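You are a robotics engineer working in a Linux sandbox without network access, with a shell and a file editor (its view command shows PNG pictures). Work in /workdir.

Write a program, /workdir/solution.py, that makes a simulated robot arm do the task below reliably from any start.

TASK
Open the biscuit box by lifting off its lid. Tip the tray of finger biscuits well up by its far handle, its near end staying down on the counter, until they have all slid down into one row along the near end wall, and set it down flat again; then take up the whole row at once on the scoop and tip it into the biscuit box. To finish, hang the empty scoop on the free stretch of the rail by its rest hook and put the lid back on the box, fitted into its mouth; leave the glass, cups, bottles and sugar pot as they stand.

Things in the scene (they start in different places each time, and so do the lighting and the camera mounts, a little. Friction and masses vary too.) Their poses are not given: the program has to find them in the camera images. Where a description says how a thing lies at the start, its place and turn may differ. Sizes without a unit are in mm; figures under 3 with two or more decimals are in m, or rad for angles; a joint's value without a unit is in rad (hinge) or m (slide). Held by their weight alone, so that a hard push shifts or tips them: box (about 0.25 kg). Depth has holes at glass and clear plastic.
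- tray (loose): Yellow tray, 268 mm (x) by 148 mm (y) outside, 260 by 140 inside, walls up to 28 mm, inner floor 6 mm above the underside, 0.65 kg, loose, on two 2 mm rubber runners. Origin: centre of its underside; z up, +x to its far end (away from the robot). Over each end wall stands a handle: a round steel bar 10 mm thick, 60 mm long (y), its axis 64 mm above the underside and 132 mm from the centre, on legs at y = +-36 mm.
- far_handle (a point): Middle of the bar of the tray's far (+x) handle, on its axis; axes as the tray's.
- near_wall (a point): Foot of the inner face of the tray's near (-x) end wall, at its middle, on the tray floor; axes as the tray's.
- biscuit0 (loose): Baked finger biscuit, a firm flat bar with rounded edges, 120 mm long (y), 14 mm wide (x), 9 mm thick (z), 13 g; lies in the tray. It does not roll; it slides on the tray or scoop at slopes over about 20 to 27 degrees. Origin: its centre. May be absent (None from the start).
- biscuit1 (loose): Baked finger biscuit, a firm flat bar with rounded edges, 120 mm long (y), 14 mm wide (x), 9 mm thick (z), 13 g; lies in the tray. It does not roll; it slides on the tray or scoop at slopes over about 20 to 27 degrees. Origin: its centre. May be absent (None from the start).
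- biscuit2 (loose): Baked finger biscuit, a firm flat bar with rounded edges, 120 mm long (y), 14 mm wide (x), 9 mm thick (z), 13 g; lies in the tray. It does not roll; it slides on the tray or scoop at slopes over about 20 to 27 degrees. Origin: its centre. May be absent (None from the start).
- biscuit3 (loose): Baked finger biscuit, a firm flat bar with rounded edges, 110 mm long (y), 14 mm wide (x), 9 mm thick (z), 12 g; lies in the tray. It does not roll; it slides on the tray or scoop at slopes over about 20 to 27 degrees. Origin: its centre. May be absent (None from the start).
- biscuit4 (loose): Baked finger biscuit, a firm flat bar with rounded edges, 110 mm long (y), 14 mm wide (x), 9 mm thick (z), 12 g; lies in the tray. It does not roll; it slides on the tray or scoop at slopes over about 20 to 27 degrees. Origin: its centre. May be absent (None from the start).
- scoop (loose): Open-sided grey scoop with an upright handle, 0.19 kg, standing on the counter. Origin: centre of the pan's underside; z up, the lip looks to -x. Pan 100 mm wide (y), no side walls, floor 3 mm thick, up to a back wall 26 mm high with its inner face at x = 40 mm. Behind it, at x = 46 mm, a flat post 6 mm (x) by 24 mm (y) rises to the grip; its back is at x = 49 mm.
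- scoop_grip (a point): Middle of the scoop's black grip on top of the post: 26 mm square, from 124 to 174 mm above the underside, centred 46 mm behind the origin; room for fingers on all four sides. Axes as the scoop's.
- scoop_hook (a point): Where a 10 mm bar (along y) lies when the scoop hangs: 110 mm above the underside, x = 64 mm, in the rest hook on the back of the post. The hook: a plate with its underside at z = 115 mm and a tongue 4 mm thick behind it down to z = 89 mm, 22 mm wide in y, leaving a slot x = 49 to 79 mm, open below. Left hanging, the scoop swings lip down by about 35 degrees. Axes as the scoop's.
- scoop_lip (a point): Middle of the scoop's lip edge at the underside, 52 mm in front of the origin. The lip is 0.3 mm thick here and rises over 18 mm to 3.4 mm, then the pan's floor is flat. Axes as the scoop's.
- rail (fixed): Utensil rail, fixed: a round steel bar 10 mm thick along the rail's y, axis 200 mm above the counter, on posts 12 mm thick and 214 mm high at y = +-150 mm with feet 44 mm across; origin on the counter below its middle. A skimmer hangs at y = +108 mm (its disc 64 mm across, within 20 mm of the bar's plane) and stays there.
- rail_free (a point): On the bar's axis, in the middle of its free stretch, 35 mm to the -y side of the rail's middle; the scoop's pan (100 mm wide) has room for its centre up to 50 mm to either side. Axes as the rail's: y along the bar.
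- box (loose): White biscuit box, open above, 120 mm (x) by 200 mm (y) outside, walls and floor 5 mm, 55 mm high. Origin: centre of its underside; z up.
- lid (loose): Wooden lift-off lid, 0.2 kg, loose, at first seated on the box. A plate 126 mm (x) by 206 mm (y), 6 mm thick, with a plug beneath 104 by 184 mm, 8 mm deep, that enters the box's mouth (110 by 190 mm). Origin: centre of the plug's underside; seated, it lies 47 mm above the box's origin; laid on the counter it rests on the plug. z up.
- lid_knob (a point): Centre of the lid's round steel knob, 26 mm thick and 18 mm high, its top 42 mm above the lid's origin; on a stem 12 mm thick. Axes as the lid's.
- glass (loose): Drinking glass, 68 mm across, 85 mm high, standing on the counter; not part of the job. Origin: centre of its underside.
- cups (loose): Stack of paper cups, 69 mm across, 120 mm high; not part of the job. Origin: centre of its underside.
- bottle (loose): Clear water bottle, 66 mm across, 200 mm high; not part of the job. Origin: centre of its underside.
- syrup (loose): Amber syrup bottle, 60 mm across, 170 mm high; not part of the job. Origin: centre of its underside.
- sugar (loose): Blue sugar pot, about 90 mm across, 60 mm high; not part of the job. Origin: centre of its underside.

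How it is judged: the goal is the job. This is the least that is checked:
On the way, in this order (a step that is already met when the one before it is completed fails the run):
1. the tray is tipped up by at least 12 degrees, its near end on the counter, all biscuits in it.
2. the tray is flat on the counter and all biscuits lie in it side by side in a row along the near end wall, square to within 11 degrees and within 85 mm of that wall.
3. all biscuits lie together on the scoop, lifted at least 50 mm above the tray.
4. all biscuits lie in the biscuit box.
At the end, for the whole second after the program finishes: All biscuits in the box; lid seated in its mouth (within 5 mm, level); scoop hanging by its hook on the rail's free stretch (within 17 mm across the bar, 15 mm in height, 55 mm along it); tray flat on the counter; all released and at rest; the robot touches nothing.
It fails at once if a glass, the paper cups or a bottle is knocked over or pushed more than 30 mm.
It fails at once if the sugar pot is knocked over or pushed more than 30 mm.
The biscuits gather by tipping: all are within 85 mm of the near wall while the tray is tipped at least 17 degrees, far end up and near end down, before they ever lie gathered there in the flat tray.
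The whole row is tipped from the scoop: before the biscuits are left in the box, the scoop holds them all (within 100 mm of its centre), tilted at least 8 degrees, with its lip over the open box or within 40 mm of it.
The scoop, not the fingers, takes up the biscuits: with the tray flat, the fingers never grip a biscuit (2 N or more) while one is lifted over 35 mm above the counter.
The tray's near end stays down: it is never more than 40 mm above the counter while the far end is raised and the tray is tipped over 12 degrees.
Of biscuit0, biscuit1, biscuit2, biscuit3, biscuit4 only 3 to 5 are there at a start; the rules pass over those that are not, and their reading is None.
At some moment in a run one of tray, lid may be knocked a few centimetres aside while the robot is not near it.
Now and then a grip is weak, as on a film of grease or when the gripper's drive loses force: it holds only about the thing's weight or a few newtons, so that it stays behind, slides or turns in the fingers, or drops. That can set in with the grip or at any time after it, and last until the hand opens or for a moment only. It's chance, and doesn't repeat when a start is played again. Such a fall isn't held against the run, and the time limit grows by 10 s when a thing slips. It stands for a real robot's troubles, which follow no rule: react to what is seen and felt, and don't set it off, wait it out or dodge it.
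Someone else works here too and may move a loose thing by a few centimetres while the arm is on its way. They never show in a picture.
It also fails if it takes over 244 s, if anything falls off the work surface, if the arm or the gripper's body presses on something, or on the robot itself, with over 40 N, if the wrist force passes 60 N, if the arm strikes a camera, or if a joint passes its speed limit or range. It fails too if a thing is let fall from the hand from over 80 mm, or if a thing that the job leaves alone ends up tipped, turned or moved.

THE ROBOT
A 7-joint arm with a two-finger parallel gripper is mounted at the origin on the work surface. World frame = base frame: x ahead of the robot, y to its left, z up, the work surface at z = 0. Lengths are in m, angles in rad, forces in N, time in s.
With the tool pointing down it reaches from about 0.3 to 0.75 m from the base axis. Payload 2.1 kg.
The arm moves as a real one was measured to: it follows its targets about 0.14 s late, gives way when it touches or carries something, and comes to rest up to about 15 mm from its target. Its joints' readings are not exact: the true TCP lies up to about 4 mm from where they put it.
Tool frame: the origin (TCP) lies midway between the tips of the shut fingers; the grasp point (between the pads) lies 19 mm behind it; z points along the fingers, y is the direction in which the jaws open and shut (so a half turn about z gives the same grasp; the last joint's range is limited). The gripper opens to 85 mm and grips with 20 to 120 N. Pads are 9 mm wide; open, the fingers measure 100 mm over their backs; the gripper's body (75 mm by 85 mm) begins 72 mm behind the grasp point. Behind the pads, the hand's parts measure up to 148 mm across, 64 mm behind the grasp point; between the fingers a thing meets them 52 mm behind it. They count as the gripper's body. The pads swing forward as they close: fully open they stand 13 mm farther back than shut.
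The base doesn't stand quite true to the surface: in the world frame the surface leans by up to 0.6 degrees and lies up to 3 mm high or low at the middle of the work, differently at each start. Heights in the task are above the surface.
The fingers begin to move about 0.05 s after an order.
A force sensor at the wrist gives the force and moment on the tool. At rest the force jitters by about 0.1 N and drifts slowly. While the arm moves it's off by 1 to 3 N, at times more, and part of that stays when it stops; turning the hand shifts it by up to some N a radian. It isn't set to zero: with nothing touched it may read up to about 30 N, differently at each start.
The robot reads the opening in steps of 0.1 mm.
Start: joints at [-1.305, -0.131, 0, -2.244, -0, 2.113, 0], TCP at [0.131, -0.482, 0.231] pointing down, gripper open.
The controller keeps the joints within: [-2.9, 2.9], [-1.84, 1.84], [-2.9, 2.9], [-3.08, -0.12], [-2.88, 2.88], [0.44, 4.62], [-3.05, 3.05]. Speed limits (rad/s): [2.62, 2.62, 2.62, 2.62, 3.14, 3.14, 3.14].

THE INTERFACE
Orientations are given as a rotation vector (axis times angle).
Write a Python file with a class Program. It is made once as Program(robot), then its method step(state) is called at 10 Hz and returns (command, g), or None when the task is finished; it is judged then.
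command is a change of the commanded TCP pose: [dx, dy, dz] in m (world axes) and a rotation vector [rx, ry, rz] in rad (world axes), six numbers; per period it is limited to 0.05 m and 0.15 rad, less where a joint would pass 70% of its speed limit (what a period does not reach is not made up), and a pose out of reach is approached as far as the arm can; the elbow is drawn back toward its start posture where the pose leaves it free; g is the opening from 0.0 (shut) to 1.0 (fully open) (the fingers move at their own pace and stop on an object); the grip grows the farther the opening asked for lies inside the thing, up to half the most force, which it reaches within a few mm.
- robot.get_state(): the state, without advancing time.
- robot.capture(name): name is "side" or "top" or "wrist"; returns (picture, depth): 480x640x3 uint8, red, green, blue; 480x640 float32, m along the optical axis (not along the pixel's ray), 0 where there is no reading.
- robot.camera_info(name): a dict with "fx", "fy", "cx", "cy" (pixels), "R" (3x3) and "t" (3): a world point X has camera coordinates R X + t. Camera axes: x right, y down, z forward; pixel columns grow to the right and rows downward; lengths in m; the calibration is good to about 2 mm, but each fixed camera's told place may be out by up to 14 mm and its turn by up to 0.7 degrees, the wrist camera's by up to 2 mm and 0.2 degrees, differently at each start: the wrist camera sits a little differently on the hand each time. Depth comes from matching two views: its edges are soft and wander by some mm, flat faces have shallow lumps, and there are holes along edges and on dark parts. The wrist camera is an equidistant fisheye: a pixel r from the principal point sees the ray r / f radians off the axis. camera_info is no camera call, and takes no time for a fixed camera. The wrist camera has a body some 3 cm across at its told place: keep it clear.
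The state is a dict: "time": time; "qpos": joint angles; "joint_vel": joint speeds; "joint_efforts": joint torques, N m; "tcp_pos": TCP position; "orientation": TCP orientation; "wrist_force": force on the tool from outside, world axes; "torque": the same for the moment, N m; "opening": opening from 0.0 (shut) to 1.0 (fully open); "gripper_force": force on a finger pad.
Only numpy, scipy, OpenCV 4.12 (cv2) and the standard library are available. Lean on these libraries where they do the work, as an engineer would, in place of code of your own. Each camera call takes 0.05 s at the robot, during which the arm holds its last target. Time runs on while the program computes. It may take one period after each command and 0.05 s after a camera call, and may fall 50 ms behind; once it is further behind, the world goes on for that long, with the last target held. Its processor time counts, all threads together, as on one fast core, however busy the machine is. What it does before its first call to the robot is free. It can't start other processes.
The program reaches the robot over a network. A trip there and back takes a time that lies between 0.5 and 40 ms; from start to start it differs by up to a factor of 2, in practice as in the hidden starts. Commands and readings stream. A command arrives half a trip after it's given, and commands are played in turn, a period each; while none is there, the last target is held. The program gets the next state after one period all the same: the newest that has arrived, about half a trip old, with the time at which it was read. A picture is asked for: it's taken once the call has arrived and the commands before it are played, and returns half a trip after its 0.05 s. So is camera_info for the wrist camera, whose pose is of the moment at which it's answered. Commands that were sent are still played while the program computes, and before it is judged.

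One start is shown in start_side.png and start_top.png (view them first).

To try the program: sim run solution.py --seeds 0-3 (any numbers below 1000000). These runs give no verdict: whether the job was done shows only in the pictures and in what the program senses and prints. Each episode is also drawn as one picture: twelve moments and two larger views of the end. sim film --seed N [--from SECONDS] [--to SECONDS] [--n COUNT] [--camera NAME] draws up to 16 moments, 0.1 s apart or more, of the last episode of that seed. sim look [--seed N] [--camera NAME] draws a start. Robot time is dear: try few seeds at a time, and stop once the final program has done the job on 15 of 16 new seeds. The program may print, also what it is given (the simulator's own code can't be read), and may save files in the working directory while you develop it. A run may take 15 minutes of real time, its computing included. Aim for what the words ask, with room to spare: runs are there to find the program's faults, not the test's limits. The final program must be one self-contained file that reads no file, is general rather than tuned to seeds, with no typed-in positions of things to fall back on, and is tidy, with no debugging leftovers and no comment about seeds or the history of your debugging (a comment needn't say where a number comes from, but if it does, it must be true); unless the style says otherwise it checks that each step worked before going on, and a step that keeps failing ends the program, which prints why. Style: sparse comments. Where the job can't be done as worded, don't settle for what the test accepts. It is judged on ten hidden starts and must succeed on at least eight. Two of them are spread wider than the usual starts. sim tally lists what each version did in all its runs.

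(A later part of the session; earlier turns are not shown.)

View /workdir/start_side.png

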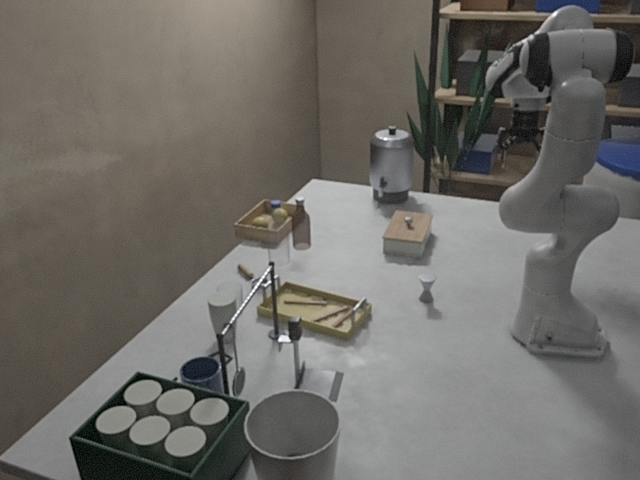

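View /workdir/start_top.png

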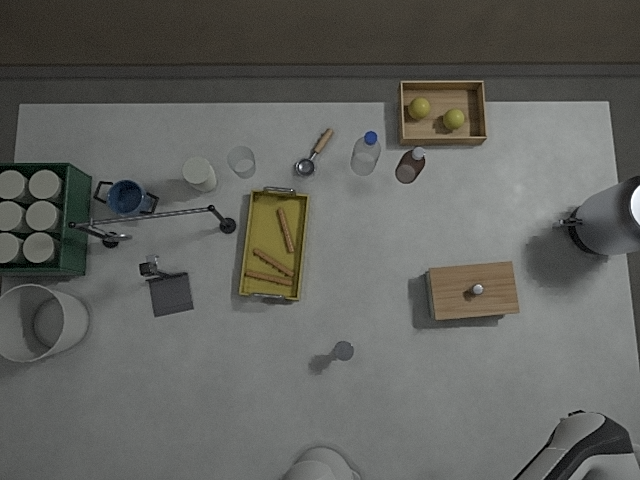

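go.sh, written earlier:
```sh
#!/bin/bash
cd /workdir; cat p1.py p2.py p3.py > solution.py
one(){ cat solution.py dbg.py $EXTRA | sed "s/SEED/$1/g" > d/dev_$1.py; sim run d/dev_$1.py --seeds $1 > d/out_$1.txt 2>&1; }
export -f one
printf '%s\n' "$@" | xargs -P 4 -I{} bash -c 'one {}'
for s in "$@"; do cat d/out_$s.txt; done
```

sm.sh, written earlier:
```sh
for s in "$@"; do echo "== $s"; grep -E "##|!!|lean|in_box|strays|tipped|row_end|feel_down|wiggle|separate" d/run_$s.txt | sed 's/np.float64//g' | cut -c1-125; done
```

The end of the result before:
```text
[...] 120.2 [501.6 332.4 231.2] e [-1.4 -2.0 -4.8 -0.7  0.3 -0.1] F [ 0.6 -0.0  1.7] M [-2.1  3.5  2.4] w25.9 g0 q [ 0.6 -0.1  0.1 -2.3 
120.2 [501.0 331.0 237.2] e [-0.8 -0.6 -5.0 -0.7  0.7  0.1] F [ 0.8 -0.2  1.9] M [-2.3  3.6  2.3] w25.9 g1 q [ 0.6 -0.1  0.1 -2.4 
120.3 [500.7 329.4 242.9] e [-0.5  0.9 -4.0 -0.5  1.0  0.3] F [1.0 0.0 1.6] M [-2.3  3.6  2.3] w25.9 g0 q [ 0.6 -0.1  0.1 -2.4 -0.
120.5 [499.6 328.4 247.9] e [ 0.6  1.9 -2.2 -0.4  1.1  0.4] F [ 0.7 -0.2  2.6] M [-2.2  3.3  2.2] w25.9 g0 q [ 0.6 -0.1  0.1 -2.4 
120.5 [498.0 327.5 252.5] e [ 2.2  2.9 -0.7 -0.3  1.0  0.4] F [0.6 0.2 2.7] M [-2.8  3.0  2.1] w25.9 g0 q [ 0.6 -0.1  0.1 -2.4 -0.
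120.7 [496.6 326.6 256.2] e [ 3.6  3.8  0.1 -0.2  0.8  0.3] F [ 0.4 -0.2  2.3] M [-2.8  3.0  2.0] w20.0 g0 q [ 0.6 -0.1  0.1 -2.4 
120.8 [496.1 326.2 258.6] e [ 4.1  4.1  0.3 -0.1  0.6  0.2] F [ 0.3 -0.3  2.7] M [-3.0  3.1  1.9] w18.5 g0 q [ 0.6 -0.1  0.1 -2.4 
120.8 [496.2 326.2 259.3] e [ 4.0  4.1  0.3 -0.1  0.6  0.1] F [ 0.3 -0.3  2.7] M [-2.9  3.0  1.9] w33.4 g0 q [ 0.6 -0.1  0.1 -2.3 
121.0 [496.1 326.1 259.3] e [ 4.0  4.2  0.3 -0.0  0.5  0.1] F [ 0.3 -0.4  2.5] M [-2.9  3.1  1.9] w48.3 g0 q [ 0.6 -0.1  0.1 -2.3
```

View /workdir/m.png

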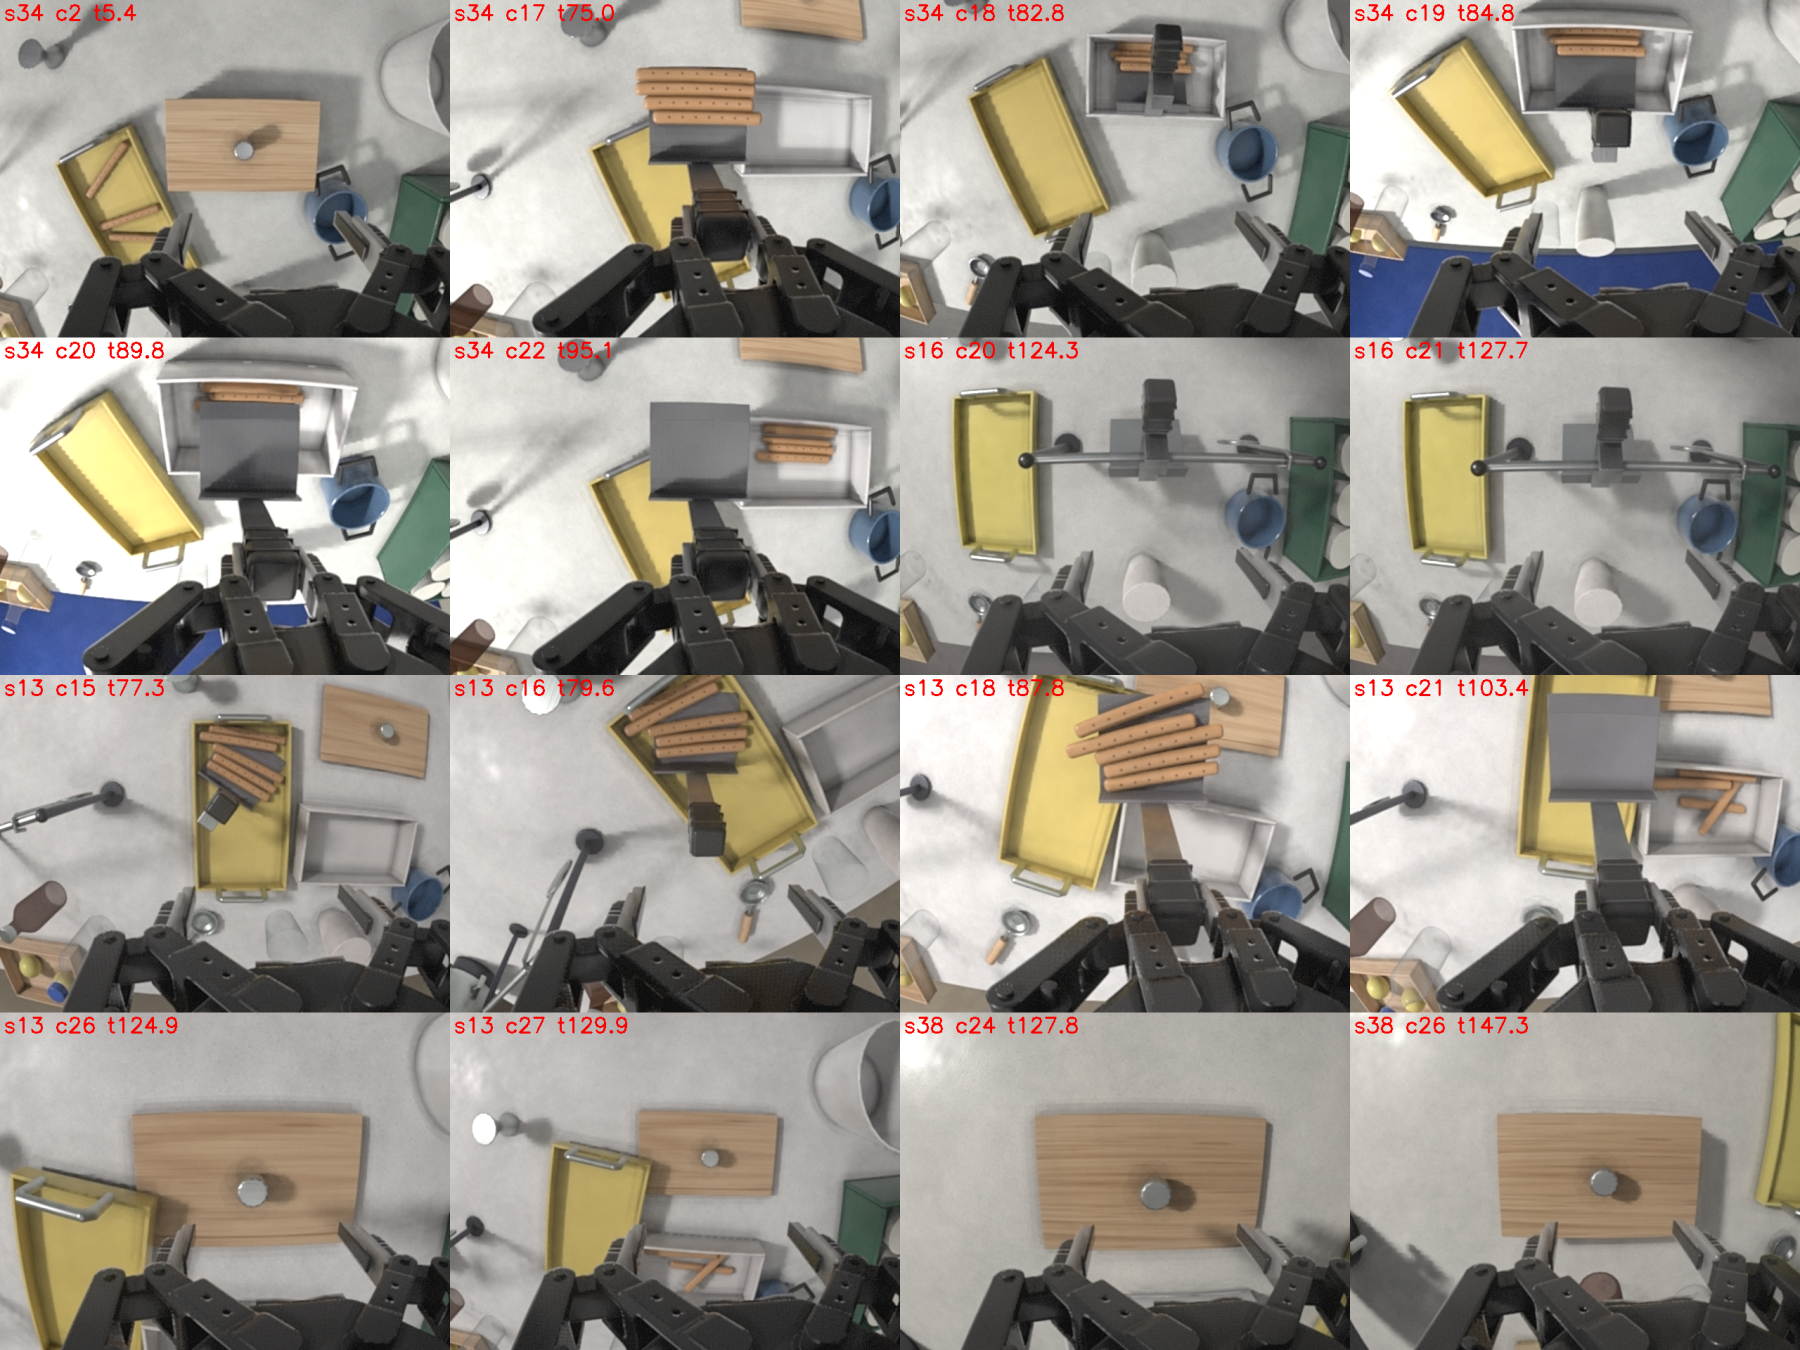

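```bash
cd /workdir && cat p1.py
```

```bash
cd /workdir && cat p2.py; cat go.sh sm.sh dbg.py x5.py
```

```bash
cd /workdir && cat p3.py
```

```text
"""Gather the biscuits by tipping the tray, scoop them into the box, hang the scoop, close the box."""
from collections import deque
from itertools import product

import cv2
import numpy as np
from scipy.optimize import least_squares
from scipy.spatial import cKDTree
from scipy.spatial.transform import Rotation

cv2.setNumThreads(1)
DEG = np.pi / 180
PERIOD = 0.1
REACH = 0.85
JAW_SPAN = 0.085
TRAVEL_HEIGHT = 0.27


class StepFailed(Exception):
    """A step did not work and may be tried again."""


class JobLost(Exception):
    """Something has happened that the robot cannot put right."""


def require(condition, why):
    if not condition:
        raise StepFailed(why)


# ---------------------------------------------------------------- poses (4x4)

def pose(x=0.0, y=0.0, z=0.0, yaw=0.0, pitch=0.0, roll=0.0):
    T = np.eye(4)
    T[:3, :3] = Rotation.from_euler("ZYX", [yaw, pitch, roll]).as_matrix()
    T[:3, 3] = x, y, z
    return T


def inv(T):
    return np.linalg.inv(T)


def apply(T, points):
    return np.asarray(points) @ T[:3, :3].T + T[:3, 3]


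def yaw_of(T):
    return np.arctan2(T[1, 0], T[0, 0])


def tilt_of(T):
    return np.arccos(np.clip(T[2, 2], -1, 1))


def offset(start, end):
    """World shift and rotation vector that take `start` to `end`."""
    turn = Rotation.from_matrix(end[:3, :3] @ start[:3, :3].T)
    return np.r_[end[:3, 3] - start[:3, 3], turn.as_rotvec()]


def moved(T, change):
    out = T.copy()
    out[:3, 3] += change[:3]
    out[:3, :3] = Rotation.from_rotvec(change[3:]).as_matrix() @ T[:3, :3]
    return out


def blend(start, end):
    """The straight path (0..1) between two hand poses; it never turns through facing backward."""
    yaw, swing = yaw_of(start), yaw_of(end) - yaw_of(start)
    first, last = pose(yaw=-yaw) @ start, pose(yaw=-yaw - swing) @ end
    change = offset(first, last)

    def path(u):
        T = pose(yaw=yaw + u * swing) @ moved(first, u * change)
        T[:3, 3] = start[:3, 3] + u * (end[:3, 3] - start[:3, 3])
        return T

    return path, np.hypot(swing, np.linalg.norm(change[3:]))


def raised(T, dz):
    return pose(z=dz) @ T


def at_height(T, z):
    return raised(T, z - T[2, 3])


def footprint(T):
    return pose(T[0, 3], T[1, 3], yaw=yaw_of(T))


def pitched(angle, x, z):
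    """A turn about the y axis through (x, z); a positive angle lifts the -x end."""
    return pose(x, 0, z, pitch=angle) @ pose(-x, 0, -z)


def facing_away(T):
    """Of the two poses of a symmetric thing, the one with +x away from the robot."""
    return T if T[0, 0] > 0 else T @ pose(yaw=np.pi)


BASE = np.eye(4)
DOWN = pose(roll=np.pi)


# ---------------------------------------------------------------- shapes

class Shape:
    """A union of blocks (x0, x1, y0, y1, z0, z1 in mm), each with an optional edge radius."""

    def __init__(self, *blocks):
        rows = np.array([tuple(b) + (0,) * (7 - len(b)) for b in blocks]) / 1000
        low, high, self.radius = rows[:, 0:6:2], rows[:, 1:6:2], rows[:, 6]
        self.centre = (low + high) / 2
        self.half = (high - low) / 2 - self.radius[:, None]
        self.low, self.high = low.min(0), high.max(0)
        self.cell = 0.003
        self.origin = self.low - 0.015
        axes = [np.arange(a, b + 0.018, self.cell) for a, b in zip(self.origin, self.high)]
        grid = np.stack(np.meshgrid(*axes, indexing="ij"), -1)
        self.nearness = np.array([np.exp(-(self.distance(g.reshape(-1, 3)) / 0.006) ** 2)
                                  for g in grid], np.float32).reshape(grid.shape[:3])

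    def distance(self, points):
        q = np.abs(points[:, None] - self.centre) - self.half
        outside = np.linalg.norm(np.maximum(q, 0), axis=2)
        return (outside + np.minimum(q.max(2), 0) - self.radius).min(1)

    def support(self, points, T, tolerance=0.003):
        return int((np.abs(self.distance(apply(inv(T), points))) < tolerance).sum())

    def search(self, points, poses):
        """The pose among `poses` that explains most of the points."""
        points = points[::len(points) // 400 + 1]
        poses = np.asarray(poses)
        local = (points - poses[:, None, :3, 3]) @ poses[:, :3, :3]
        cells = np.rint((local - self.origin) / self.cell).astype(int)
        cells = np.clip(cells, 0, np.array(self.nearness.shape) - 1)
        return poses[self.nearness[cells[..., 0], cells[..., 1], cells[..., 2]].sum(1).argmax()]

    def refine(self, points, T, free=(0, 1, 5)):
        """Robust fit over the `free` components of a shift and turn in the shape's own axes."""
        def changed(values):
            change = np.zeros(6)
            change[list(free)] = values
            return moved(np.eye(4), change)

        # The first pass ignores depth inside a block, so that it cannot catch on a thin wall's back.
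        for scale, floor in ((0.004, 0.0), (0.0012, -1.0)):
            local = apply(inv(T), points)
            local = local[self.distance(local) < 5 * scale]
            require(len(local) > 20, "too little of it is in view")
            local = local[::len(local) // 1000 + 1]
            fit = least_squares(lambda v: np.maximum(self.distance(apply(inv(changed(v)), local)), floor),
                                np.zeros(len(free)), loss="cauchy", f_scale=scale, max_nfev=15,
                                x_scale=np.array([.003, .003, .003, .03, .03, .03])[list(free)])
            T = T @ changed(fit.x)
        return T


def walls(x, y, thick, z0, z1):
    return [(-x, thick - x, -y, y, z0, z1), (x - thick, x, -y, y, z0, z1),
            (-x, x, -y, thick - y, z0, z1), (-x, x, y - thick, y, z0, z1)]


TRAY = Shape(*walls(134, 74, 4, 2, 28), (-134, 134, -74, 74, 6, 6),
             (127, 137, -36, 36, 59, 69, 5), (-137, -127, -36, 36, 59, 69, 5))
BOX = Shape(*walls(60, 100, 5, 0, 55))
LID_EDGE = Shape(*walls(63, 103, 0, 14, 14))
SCOOP = Shape((-36, 43, -50, 50, 3.2, 3.2), (-48, -36, -50, 50, 2, 2), (40, 43, -50, 50, 0, 26),
              (43, 49, -12, 12, 0, 124), (33, 59, -13, 13, 124, 174),
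              (49, 83, -11, 11, 115, 119), (79, 83, -11, 11, 89, 119))
RAIL = Shape((-5, 5, -150, 150, 195, 205, 5), (-6, 6, 144, 156, 0, 214, 6),
             (-6, 6, -156, -144, 0, 214, 6))


def poses_near(T, reach, turn, step=0.01, turn_step=5 * DEG):
    shifts = np.arange(-reach, reach + 1e-6, step)
    turns = np.array([pose(yaw=a) for a in np.arange(-turn, turn + 1e-6, turn_step)])
    out = np.tile(turns, (len(shifts) ** 2, 1, 1))
    out[:, :2, 3] = np.repeat(list(product(shifts, shifts)), len(turns), axis=0)
    return T @ out


def thinned(points, cell=0.003):
    keys = np.floor(points / cell).astype(np.int64) @ [1 << 40, 1 << 20, 1]
    return points[np.unique(keys, return_index=True)[1]]


def blobs(mask, least):
    count, labels, stats, _ = cv2.connectedComponentsWithStats(mask.astype(np.uint8))
    return [labels == i for i in range(1, count) if stats[i, cv2.CC_STAT_AREA] >= least]


def grown(mask, size):
    return cv2.dilate(mask.astype(np.uint8), np.ones((size, size), np.uint8)) > 0


def rectangle(points):
    """Centre, heading of the long side, length and width of the rectangle round the points."""
    centre, (a, b), angle = cv2.minAreaRect(np.float32(points[:, :2]))
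    return np.array(centre), angle * DEG + (0 if a > b else np.pi / 2), max(a, b), min(a, b)


def fit_plane(points):
    """Robust plane through roughly horizontal points, as a pose with z along its normal."""
    A = np.c_[points[:, :2], np.ones(len(points))]
    error = points[:, 2] - np.median(points[:, 2])
    for _ in range(6):
        keep = np.abs(error) <= 3 * np.median(np.abs(error))
        c = np.linalg.lstsq(A[keep], points[keep, 2], rcond=None)[0]
        error = points[:, 2] - A @ c
    return pose(z=c[2], pitch=-np.arctan(c[0]), roll=np.arctan(c[1]))


# ---------------------------------------------------------------- pictures

class View:
    """One picture as world points, with heights above the counter and colour classes."""

    def __init__(self, picture, depth, info, tcp=None, eye_error=0.0):
        rows, cols = np.indices(depth.shape, np.float32)
        x, y = (cols - info["cx"]) / info["fx"], (rows - info["cy"]) / info["fy"]
        if tcp is not None:
            off_axis = np.hypot(x, y) + 1e-9
            stretch = np.tan(off_axis) / off_axis
            x, y = x * stretch, y * stretch
        R = np.asarray(info["R"])
        self.tcp, self.eye = tcp, -R.T @ info["t"] - eye_error
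        self.rays = np.dstack([x, y, np.ones_like(x)]) @ R
        self.depth = cv2.medianBlur(depth, 3)
        self.points = self.eye + self.rays * self.depth[..., None]
        self.valid = self.depth > 0
        self.hand = np.zeros_like(self.valid)
        if tcp is not None:
            self.hand = grown(self.valid & ((self.points - tcp[:3, 3]) @ tcp[:3, 2] < -0.004), 17)
            self.valid &= ~self.hand

        colour = cv2.blur(picture.astype(np.float32), (3, 3)) + 1
        low = self.valid & (np.abs(self.points[..., 2]) < 0.03)
        counter = low & (colour[..., 2] > 0.7 * colour[..., 0])
        require(counter.sum() > 3000, "the counter is not in view")
        self.ground = fit_plane(self.points[counter][::23])
        self.height = (self.points - self.ground[:3, 3]) @ self.ground[:3, 2]
        red, green, blue = cv2.split(colour / np.median(colour[counter][::23], axis=0))
        self.warmth = 1 - blue / red
        self.hue = (green - blue) / np.maximum(red - blue, 1e-3)
        self.warm = self.valid & (self.warmth > 0.17)

    def between(self, low, high):
        return self.valid & (self.height > low) & (self.height < high)

    def near(self, T, radius):
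        return np.hypot(self.points[..., 0] - T[0, 3], self.points[..., 1] - T[1, 3]) < radius

    def standing(self, xy, yaw):
        return self.ground @ pose(*xy, yaw=yaw)

    def on_plane(self, mask, plane):
        rays, normal = self.rays[mask], plane[:3, 2]
        return self.eye + rays * ((plane[:3, 3] - self.eye) @ normal / (rays @ normal))[:, None]


def mounting_error(view):
    """How far the open pads appear from where they are, in the hand's axes."""
    local = apply(inv(view.tcp), view.points[view.hand & (view.depth > 0)])
    local = local[(np.abs(local - [0, 0, -0.03]) < [0.012, 0.06, 0.01]).all(1)]
    edges, faces = [], []
    for side in (-1, 1):
        x, outward = local[:, 0], side * local[:, 1]
        face = outward[(outward > 0.035) & (np.abs(x) < 0.002)]
        require(len(face) > 10, "the open fingers are not in view")
        face = np.percentile(face, 30)
        edge = x[(outward > face + 0.0007) & (outward < face + 0.0025)]
        require(len(edge) > 10, "the open fingers are not in view")
        edges.append(np.percentile(edge, 30))
        faces.append(side * face)
    return np.clip([np.mean(edges) + 0.004, np.mean(faces), 0], -0.0025, 0.0025)


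def spot_tray(view):
    mask = view.warm & view.between(-0.01, 0.04) & view.near(BASE, REACH)
    found = [rectangle(view.points[blob]) for blob in blobs(mask, 1500)]
    require(found, "the tray is not in view")
    centre, heading, _, _ = min(found, key=lambda r: abs(r[2] - 0.268) + abs(r[3] - 0.148))
    return facing_away(view.standing(centre, heading))


def spot_lid(view):
    """The wooden rectangle of the lid's size that has a filled, flat top."""
    found = []
    for blob in blobs(view.warm & view.between(0.003, 0.10) & view.near(BASE, REACH), 1500):
        points = view.points[blob]
        centre, heading, length, width = rectangle(points)
        rough = np.percentile(np.abs(apply(inv(fit_plane(points)), points)[:, 2]), 80)
        found.append((abs(length - 0.206) + abs(width - 0.126) + 5 * rough, centre, heading))
    require(found, "the lid is not in view")
    misfit, centre, heading = min(found, key=lambda f: f[0])
    require(misfit < 0.08, "nothing in view has the lid's size")
    return facing_away(view.standing(centre, heading - np.pi / 2))


def spot_rail(view):
    """The longest straight run of points at the bar's height."""
    high = view.points[view.between(0.185, 0.215) & view.near(BASE, REACH)]
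    require(len(high) > 50, "the rail is not in view")
    points = thinned(np.c_[high[:, :2], np.full(len(high), 0.2)], 0.008)
    turns = [pose(yaw=yaw) for yaw in np.arange(-60, 61, 3) * DEG]
    middles = [pose(x, y) for x, y, _ in thinned(points, 0.014)]
    rail = RAIL.search(points, [middle @ turn for middle in middles for turn in turns])
    require(RAIL.support(points, rail, 0.006) > 20, "the rail is not in view")
    return view.standing(rail[:2, 3], yaw_of(rail))


def spot_scoop(view, rail):
    """The scoop, known by a small top at its grip's height that has bare counter round it.

    Which way it faces is left to the wrist camera.
    """
    along_rail = (np.abs(apply(inv(rail), view.points)[..., :2]) < [0.035, 0.19]).all(2)
    bare, found = view.between(-0.01, 0.015), []
    for blob in blobs(view.between(0.155, 0.195) & view.near(BASE, REACH) & ~along_rail, 40):
        centre, _, length, width = rectangle(view.points[blob])
        if length < 0.06 and width > 0.012:
            found.append((bare[grown(blob, 41)].mean() - (view.depth[grown(blob, 21)] == 0).mean(), centre))
    require(found, "the scoop is not in view")
    return view.standing(max(found, key=lambda f: f[0])[1], 0) @ pose(-0.046)


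def locate(view, shape, mask, guess, least, name, reach=0.09, turn=25 * DEG):
    """Fit a shape that stands on the counter somewhere near `guess`."""
    points = thinned(view.points[mask & view.near(guess, np.hypot(*shape.high[:2]) + 1.2 * reach)])
    require(len(points) > least, f"the {name} is not where it was")
    start = view.standing(guess[:2, 3], yaw_of(guess))
    T = shape.refine(points, shape.search(points, poses_near(start, reach, turn)))
    require(shape.support(points, T) > least, f"the {name} is not where it was")
    return T


def locate_tray(view, guess):
    return locate(view, TRAY, view.warm & view.between(0.019, 0.034), guess, 150, "tray")


def locate_tipped_tray(view, expected):
    points = thinned(view.points[view.warm & view.near(expected, 0.2)])
    starts = [expected @ pitched(angle, 0.132, 0.064) for angle in np.arange(-6, 13) * DEG]
    tray = TRAY.refine(points, TRAY.search(points, starts), range(6))
    require(TRAY.support(points, tray) > 1000 and tilt_of(inv(expected) @ tray) < 10 * DEG,
            "the tray has not come up with the hand")
    return tray


def locate_box(view, guess):
    return locate(view, BOX, view.between(0.03, 0.06) & ~view.warm, guess, 150, "box")


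def locate_rail(view, guess):
    rail = locate(view, RAIL, view.between(0.12, 0.22), guess, 120, "rail", 0.04, 10 * DEG)
    local = apply(inv(rail), view.points[view.between(0.02, 0.18) & view.near(rail, 0.14)])
    hanging = local[(np.abs(local[:, 0]) < 0.02) & (np.abs(local[:, 1]) > 0.08), 1]
    return rail, (-1 if (hanging < 0).sum() > 3 * (hanging > 0).sum() + 100 else 1)


def locate_scoop(view, guess):
    """The standing scoop; after a fall it may lean on something."""
    top = view.between(0.14, 0.215) & view.near(guess @ pose(0.046), 0.14)
    points = thinned(view.points[view.between(0.002, 0.215) & view.near(guess, 0.22) & ~view.warm])
    yaws = [pose(yaw=yaw) for yaw in np.arange(-180, 180, 6) * DEG]
    leans = [pose(pitch=p, roll=r) for p, r in product(np.arange(-32, 33, 8) * DEG, repeat=2)]
    found = []
    for blob in blobs(top, 300):
        cap = view.points[blob & (view.height > np.percentile(view.height[blob], 97) - 0.012)]
        if rectangle(cap)[2] > 0.05:
            continue
        summit = view.ground @ pose(*np.median(apply(inv(view.ground), cap), axis=0))
        close = points[np.linalg.norm(points[:, :2] - summit[:2, 3], axis=1) < 0.17]
        for turns, free, trust in ((yaws, (0, 1, 2, 5), 1.15),
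                                   ([y @ lean for y in yaws[::2] for lean in leans], range(6), 1.0)):
            start = SCOOP.search(close, summit @ np.array(turns) @ pose(-0.046, 0, -0.174))
            T = SCOOP.refine(close, start, free)
            found.append((trust * SCOOP.support(close, T, 0.002), T))
    support, T = max(found, key=lambda f: f[0], default=(0, None))
    require(support > 400, "the scoop does not stand where it was")
    return T


def locate_lid(view, guess, region, held=False):
    """Fit the plate's plane from depth, then its outline from the colour edge."""
    found = blobs(view.warm & region, 3000)
    require(found, "the lid is not where it was")
    plate = min(found, key=lambda blob: np.median(view.hue[blob]) - blob.sum() / 1e5)
    plane = fit_plane(view.points[plate][::11])
    above = (view.points - plane[:3, 3]) @ plane[:3, 2]
    flat = plate & (np.abs(above) < 0.003)
    require(flat.sum() > 0.6 * plate.sum(), "the lid is not where it was")
    wood = view.warmth > 0.5 * np.median(view.warmth[flat])
    hidden = view.hand | grown(view.valid & (above > 0.008), 15)
    brink = grown(flat, 11) & grown(view.valid & (above < -0.006), 15)
    edge = wood & grown(~wood, 3) & brink & ~grown(hidden, 5)
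    points = view.on_plane(edge, plane)
    require(len(points) > 150, "the lid's edge is not in view")
    centre = guess[:2, 3] if held else rectangle(view.points[flat])[0]
    centre = apply(inv(plane), np.r_[centre, np.median(points[:, 2])])[:2]
    start = plane @ pose(*centre, -0.014, yaw_of(guess))
    lid = LID_EDGE.refine(points, LID_EDGE.search(points, poses_near(start, 0.02, 45 * DEG, 0.005, 3 * DEG)))
    require(LID_EDGE.support(points, lid) > 0.6 * len(points), "the lid's outline does not fit")
    return lid


def locate_resting_lid(view, guess):
    return locate_lid(view, guess, view.between(0.008, 0.10) & view.near(guess, 0.24))


def biscuit_points(view, tray):
    """Points on the biscuits' tops, in the tray's axes."""
    local, hue = apply(inv(tray), view.points[view.warm]), view.hue[view.warm]
    inside = (np.abs(local[:, 0]) < 0.13) & (np.abs(local[:, 1]) < 0.07) & (local[:, 2] < 0.03)
    floor = inside & (local[:, 2] < 0.009)
    require(floor.sum() > 500, "the tray's floor is not in view")
    return local[inside & (local[:, 2] > 0.011) & (hue < np.median(hue[floor]) - 0.1)]


def biscuits_shown(points):
    """How many biscuits' worth of area the points cover, seen from above."""
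    return len(thinned(points * [1, 1, 0], 0.002)) * 0.002 ** 2 / (0.014 * 0.115)


def row_end(points):
    """How far the biscuits reach from the near wall."""
    require(biscuits_shown(points) > 0.5, "no biscuits are in view in the tray")
    return 0.13 + np.sort(thinned(points * [1, 1, 0], 0.002)[:, 0])[-8]


def load_points(view, scoop):
    """Points on biscuits that lie on the scoop, in the scoop's axes."""
    local = apply(inv(scoop), view.points[view.warm])
    return local[(np.abs(local - [-0.01, 0, 0.02]) < [0.06, 0.078, 0.016]).all(1)]


def biscuits_in_box(view, box):
    """How many biscuits' worth of volume is seen in the box, and how high it is heaped."""
    local = apply(inv(box), view.points[view.warm])
    local = local[(np.abs(local - [0, 0, 0.04]) < [0.055, 0.095, 0.032]).all(1)]
    require(len(local) > 100, "no biscuits are in view in the box")
    tops = local[np.unique(np.floor(local[:, :2] / 0.002), axis=0, return_index=True)[1], 2]
    return (tops - 0.005).sum() * 0.002 ** 2 / (0.014 * 0.115 * 0.009), np.percentile(tops, 97)


def strays(view, box, tray):
    """How many biscuit-sized things lie on the counter round the box."""
    low = view.warm & view.between(0.005, 0.011) & view.near(box, 0.2)
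    for T, half in ((box, [0.06, 0.10]), (tray, [0.145, 0.085])):
        low &= (np.abs(apply(inv(T), view.points)[..., :2]) > half).any(2)
    sizes = [rectangle(view.points[blob])[2:] for blob in blobs(low, 500)]
    return sum(length < 0.135 and width > 0.008 for length, width in sizes)


def crooked_biscuit(points, allowed):
    """(x, y, turn from square) of a biscuit turned by more than `allowed`, with free flanks, or None."""
    cell, corner = 0.002, np.array([-0.14, -0.08])
    raster = np.zeros((141, 81), np.float32)
    raster[tuple(np.rint((points[:, :2] - corner) / cell).astype(int).T)] = 1
    x, y = np.mgrid[-32:33, -32:33] * cell
    best, found = 0.65, None
    for turn in np.arange(allowed, np.pi - allowed, 3 * DEG):
        across = np.abs(x * np.cos(turn) + y * np.sin(turn))
        along = np.abs(y * np.cos(turn) - x * np.sin(turn))
        bar = (across < 0.006) & (along < 0.056)
        flanks = (across > 0.010) & (across < 0.022) & (along < 0.015)
        kernel = np.float32(bar / bar.sum() - 1.5 * flanks / flanks.sum())
        match = cv2.filter2D(raster, -1, kernel, borderType=cv2.BORDER_CONSTANT)
        if match.max() > best:
            best = match.max()
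            found = *(corner + cell * np.array(np.unravel_index(match.argmax(), match.shape))), turn
    return found


def locate_held_scoop(view, expected, free=(0, 2, 4)):
    """The scoop in the hand; it may have slid down or turned about the jaws' axis."""
    local = apply(inv(expected), view.points[view.valid & ~grown(view.warm, 7) & (view.height > 0.03)])
    close = (np.abs(local[:, 1]) < 0.055) & (np.abs(local[:, 0]) < 0.11) & (local[:, 2] > -0.06)
    points = thinned(apply(expected, local[close]))
    require(len(points) > 150, "the scoop is not in the hand")
    starts = [expected @ pitched(angle, 0.046, 0.145) @ pose(z=dz)
              for angle in np.arange(-30, 21, 2) * DEG for dz in np.arange(-0.044, 0.01, 0.004)]
    scoop = SCOOP.refine(points, SCOOP.search(points, starts), free)
    require(SCOOP.support(points, scoop) > 150, "the scoop is not in the hand")
    return scoop


class Obstacles:
    """What stands on the counter, as points with heights, from the top camera."""

    def __init__(self, view):
        inner = view.near(BASE, 1.0) & ~view.near(BASE, 0.2)
        robot = cv2.morphologyEx(view.between(0.4, 2.0).astype(np.uint8), cv2.MORPH_OPEN, np.ones((5, 5)))
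        solid = inner & view.between(0.012, 0.4) & ~grown(robot, 21)
        solid = np.c_[view.points[solid][:, :2], view.height[solid]]
        solid = solid[cKDTree(solid).query(solid, [12])[0][:, 0] < 0.012]
        clear = cv2.morphologyEx((view.depth == 0).astype(np.uint8), cv2.MORPH_OPEN, np.ones((9, 9)))
        glassy = view.on_plane(clear > 0, raised(view.ground, 0.05))
        glassy[:, 2] = 0.10
        self.points = thinned(np.r_[solid, glassy], 0.01)
        self.bare = thinned(view.points[view.between(-0.008, 0.008)] * [1, 1, 0], 0.01)

    def forget(self, T, half_x, half_y, top):
        local = np.abs(apply(inv(footprint(T)), self.points))
        self.points = self.points[(local > [half_x, half_y, top]).any(1)]

    def add(self, T, shape, top):
        grid = np.mgrid[shape.low[0]:shape.high[0]:0.01, shape.low[1]:shape.high[1]:0.01, 0:1]
        self.points = np.r_[self.points, apply(at_height(T, top), grid.reshape(3, -1).T)]

    def gap(self, point, above):
        """Level distance from `point` to the nearest thing taller than `above`."""
        tall = self.points[self.points[:, 2] > above]
        return np.linalg.norm(tall[:, :2] - point[:2], axis=1).min(initial=1.0)

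    def tallest_in(self, T, half_x, half_y):
        local = np.abs(apply(inv(footprint(T)), self.points))
        return self.points[(local[:, :2] < [half_x, half_y]).all(1), 2].max(initial=0.0)

    def route(self, start, end, radius, least, reachable):
        """Legs (from, to, height) of a low way from start to end, round tall things if that is lower.

        A thing counts when a leg passes it closer than it is to the start or the end.
        """
        xy = self.points[:, :2]
        matters = np.minimum(radius, cKDTree([start, end]).query(xy)[0] - 0.003)

        def leg(a, b):
            along = np.clip((xy - a) @ (b - a) / ((b - a) @ (b - a) + 1e-9), 0, 1)
            passing = np.linalg.norm(xy - a - along[:, None] * (b - a), axis=1)
            return a, b, max(least, self.points[passing < matters, 2].max(initial=0.0) + 0.035)

        options = []
        for back_start, back_end in product((0, 0.05, 0.10, 0.16), repeat=2):
            corners = [start, start - [back_start, 0], end - [back_end, 0], end]
            legs = [leg(a, b) for a, b in zip(corners, corners[1:])]
            cost = max(h for _, _, h in legs) + 0.2 * (back_start + back_end)
            cost += np.linalg.norm(np.linspace(corners[1], corners[2], 9), axis=1).min() < 0.3
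            cost += not all(reachable(a, h) and reachable(b, h) for a, b, h in legs)
            options.append((cost, legs))
        return min(options, key=lambda option: option[0])[1]

    def parking(self, box):
        """A bare patch of counter for the lid, well clear of everything and close to the box."""
        plate = np.mgrid[-0.063:0.064:0.021, -0.103:0.104:0.0206, 0:1].reshape(3, -1).T
        spots = np.mgrid[0.1:0.65:0.02, -0.55:0.55:0.02].reshape(2, -1).T
        radius = np.linalg.norm(spots, axis=1)
        spots = spots[(radius > 0.35) & (radius < 0.62)]
        covered = spots[:, None] + apply(pose(yaw=yaw_of(box)), plate)[:, :2]
        room = cKDTree(self.points[:, :2]).query(covered)[0].min(1)
        unseen = cKDTree(self.bare[:, :2]).query(covered)[0].max(1)
        merit = 6 * np.minimum(room, 0.07) - np.linalg.norm(spots - box[:2, 3], axis=1)
        merit[(room < 0.03) | (unseen > 0.03)] = -np.inf
        require(np.isfinite(merit.max()), "there is no room to put the lid down")
        return pose(*spots[merit.argmax()], yaw=yaw_of(box))
```

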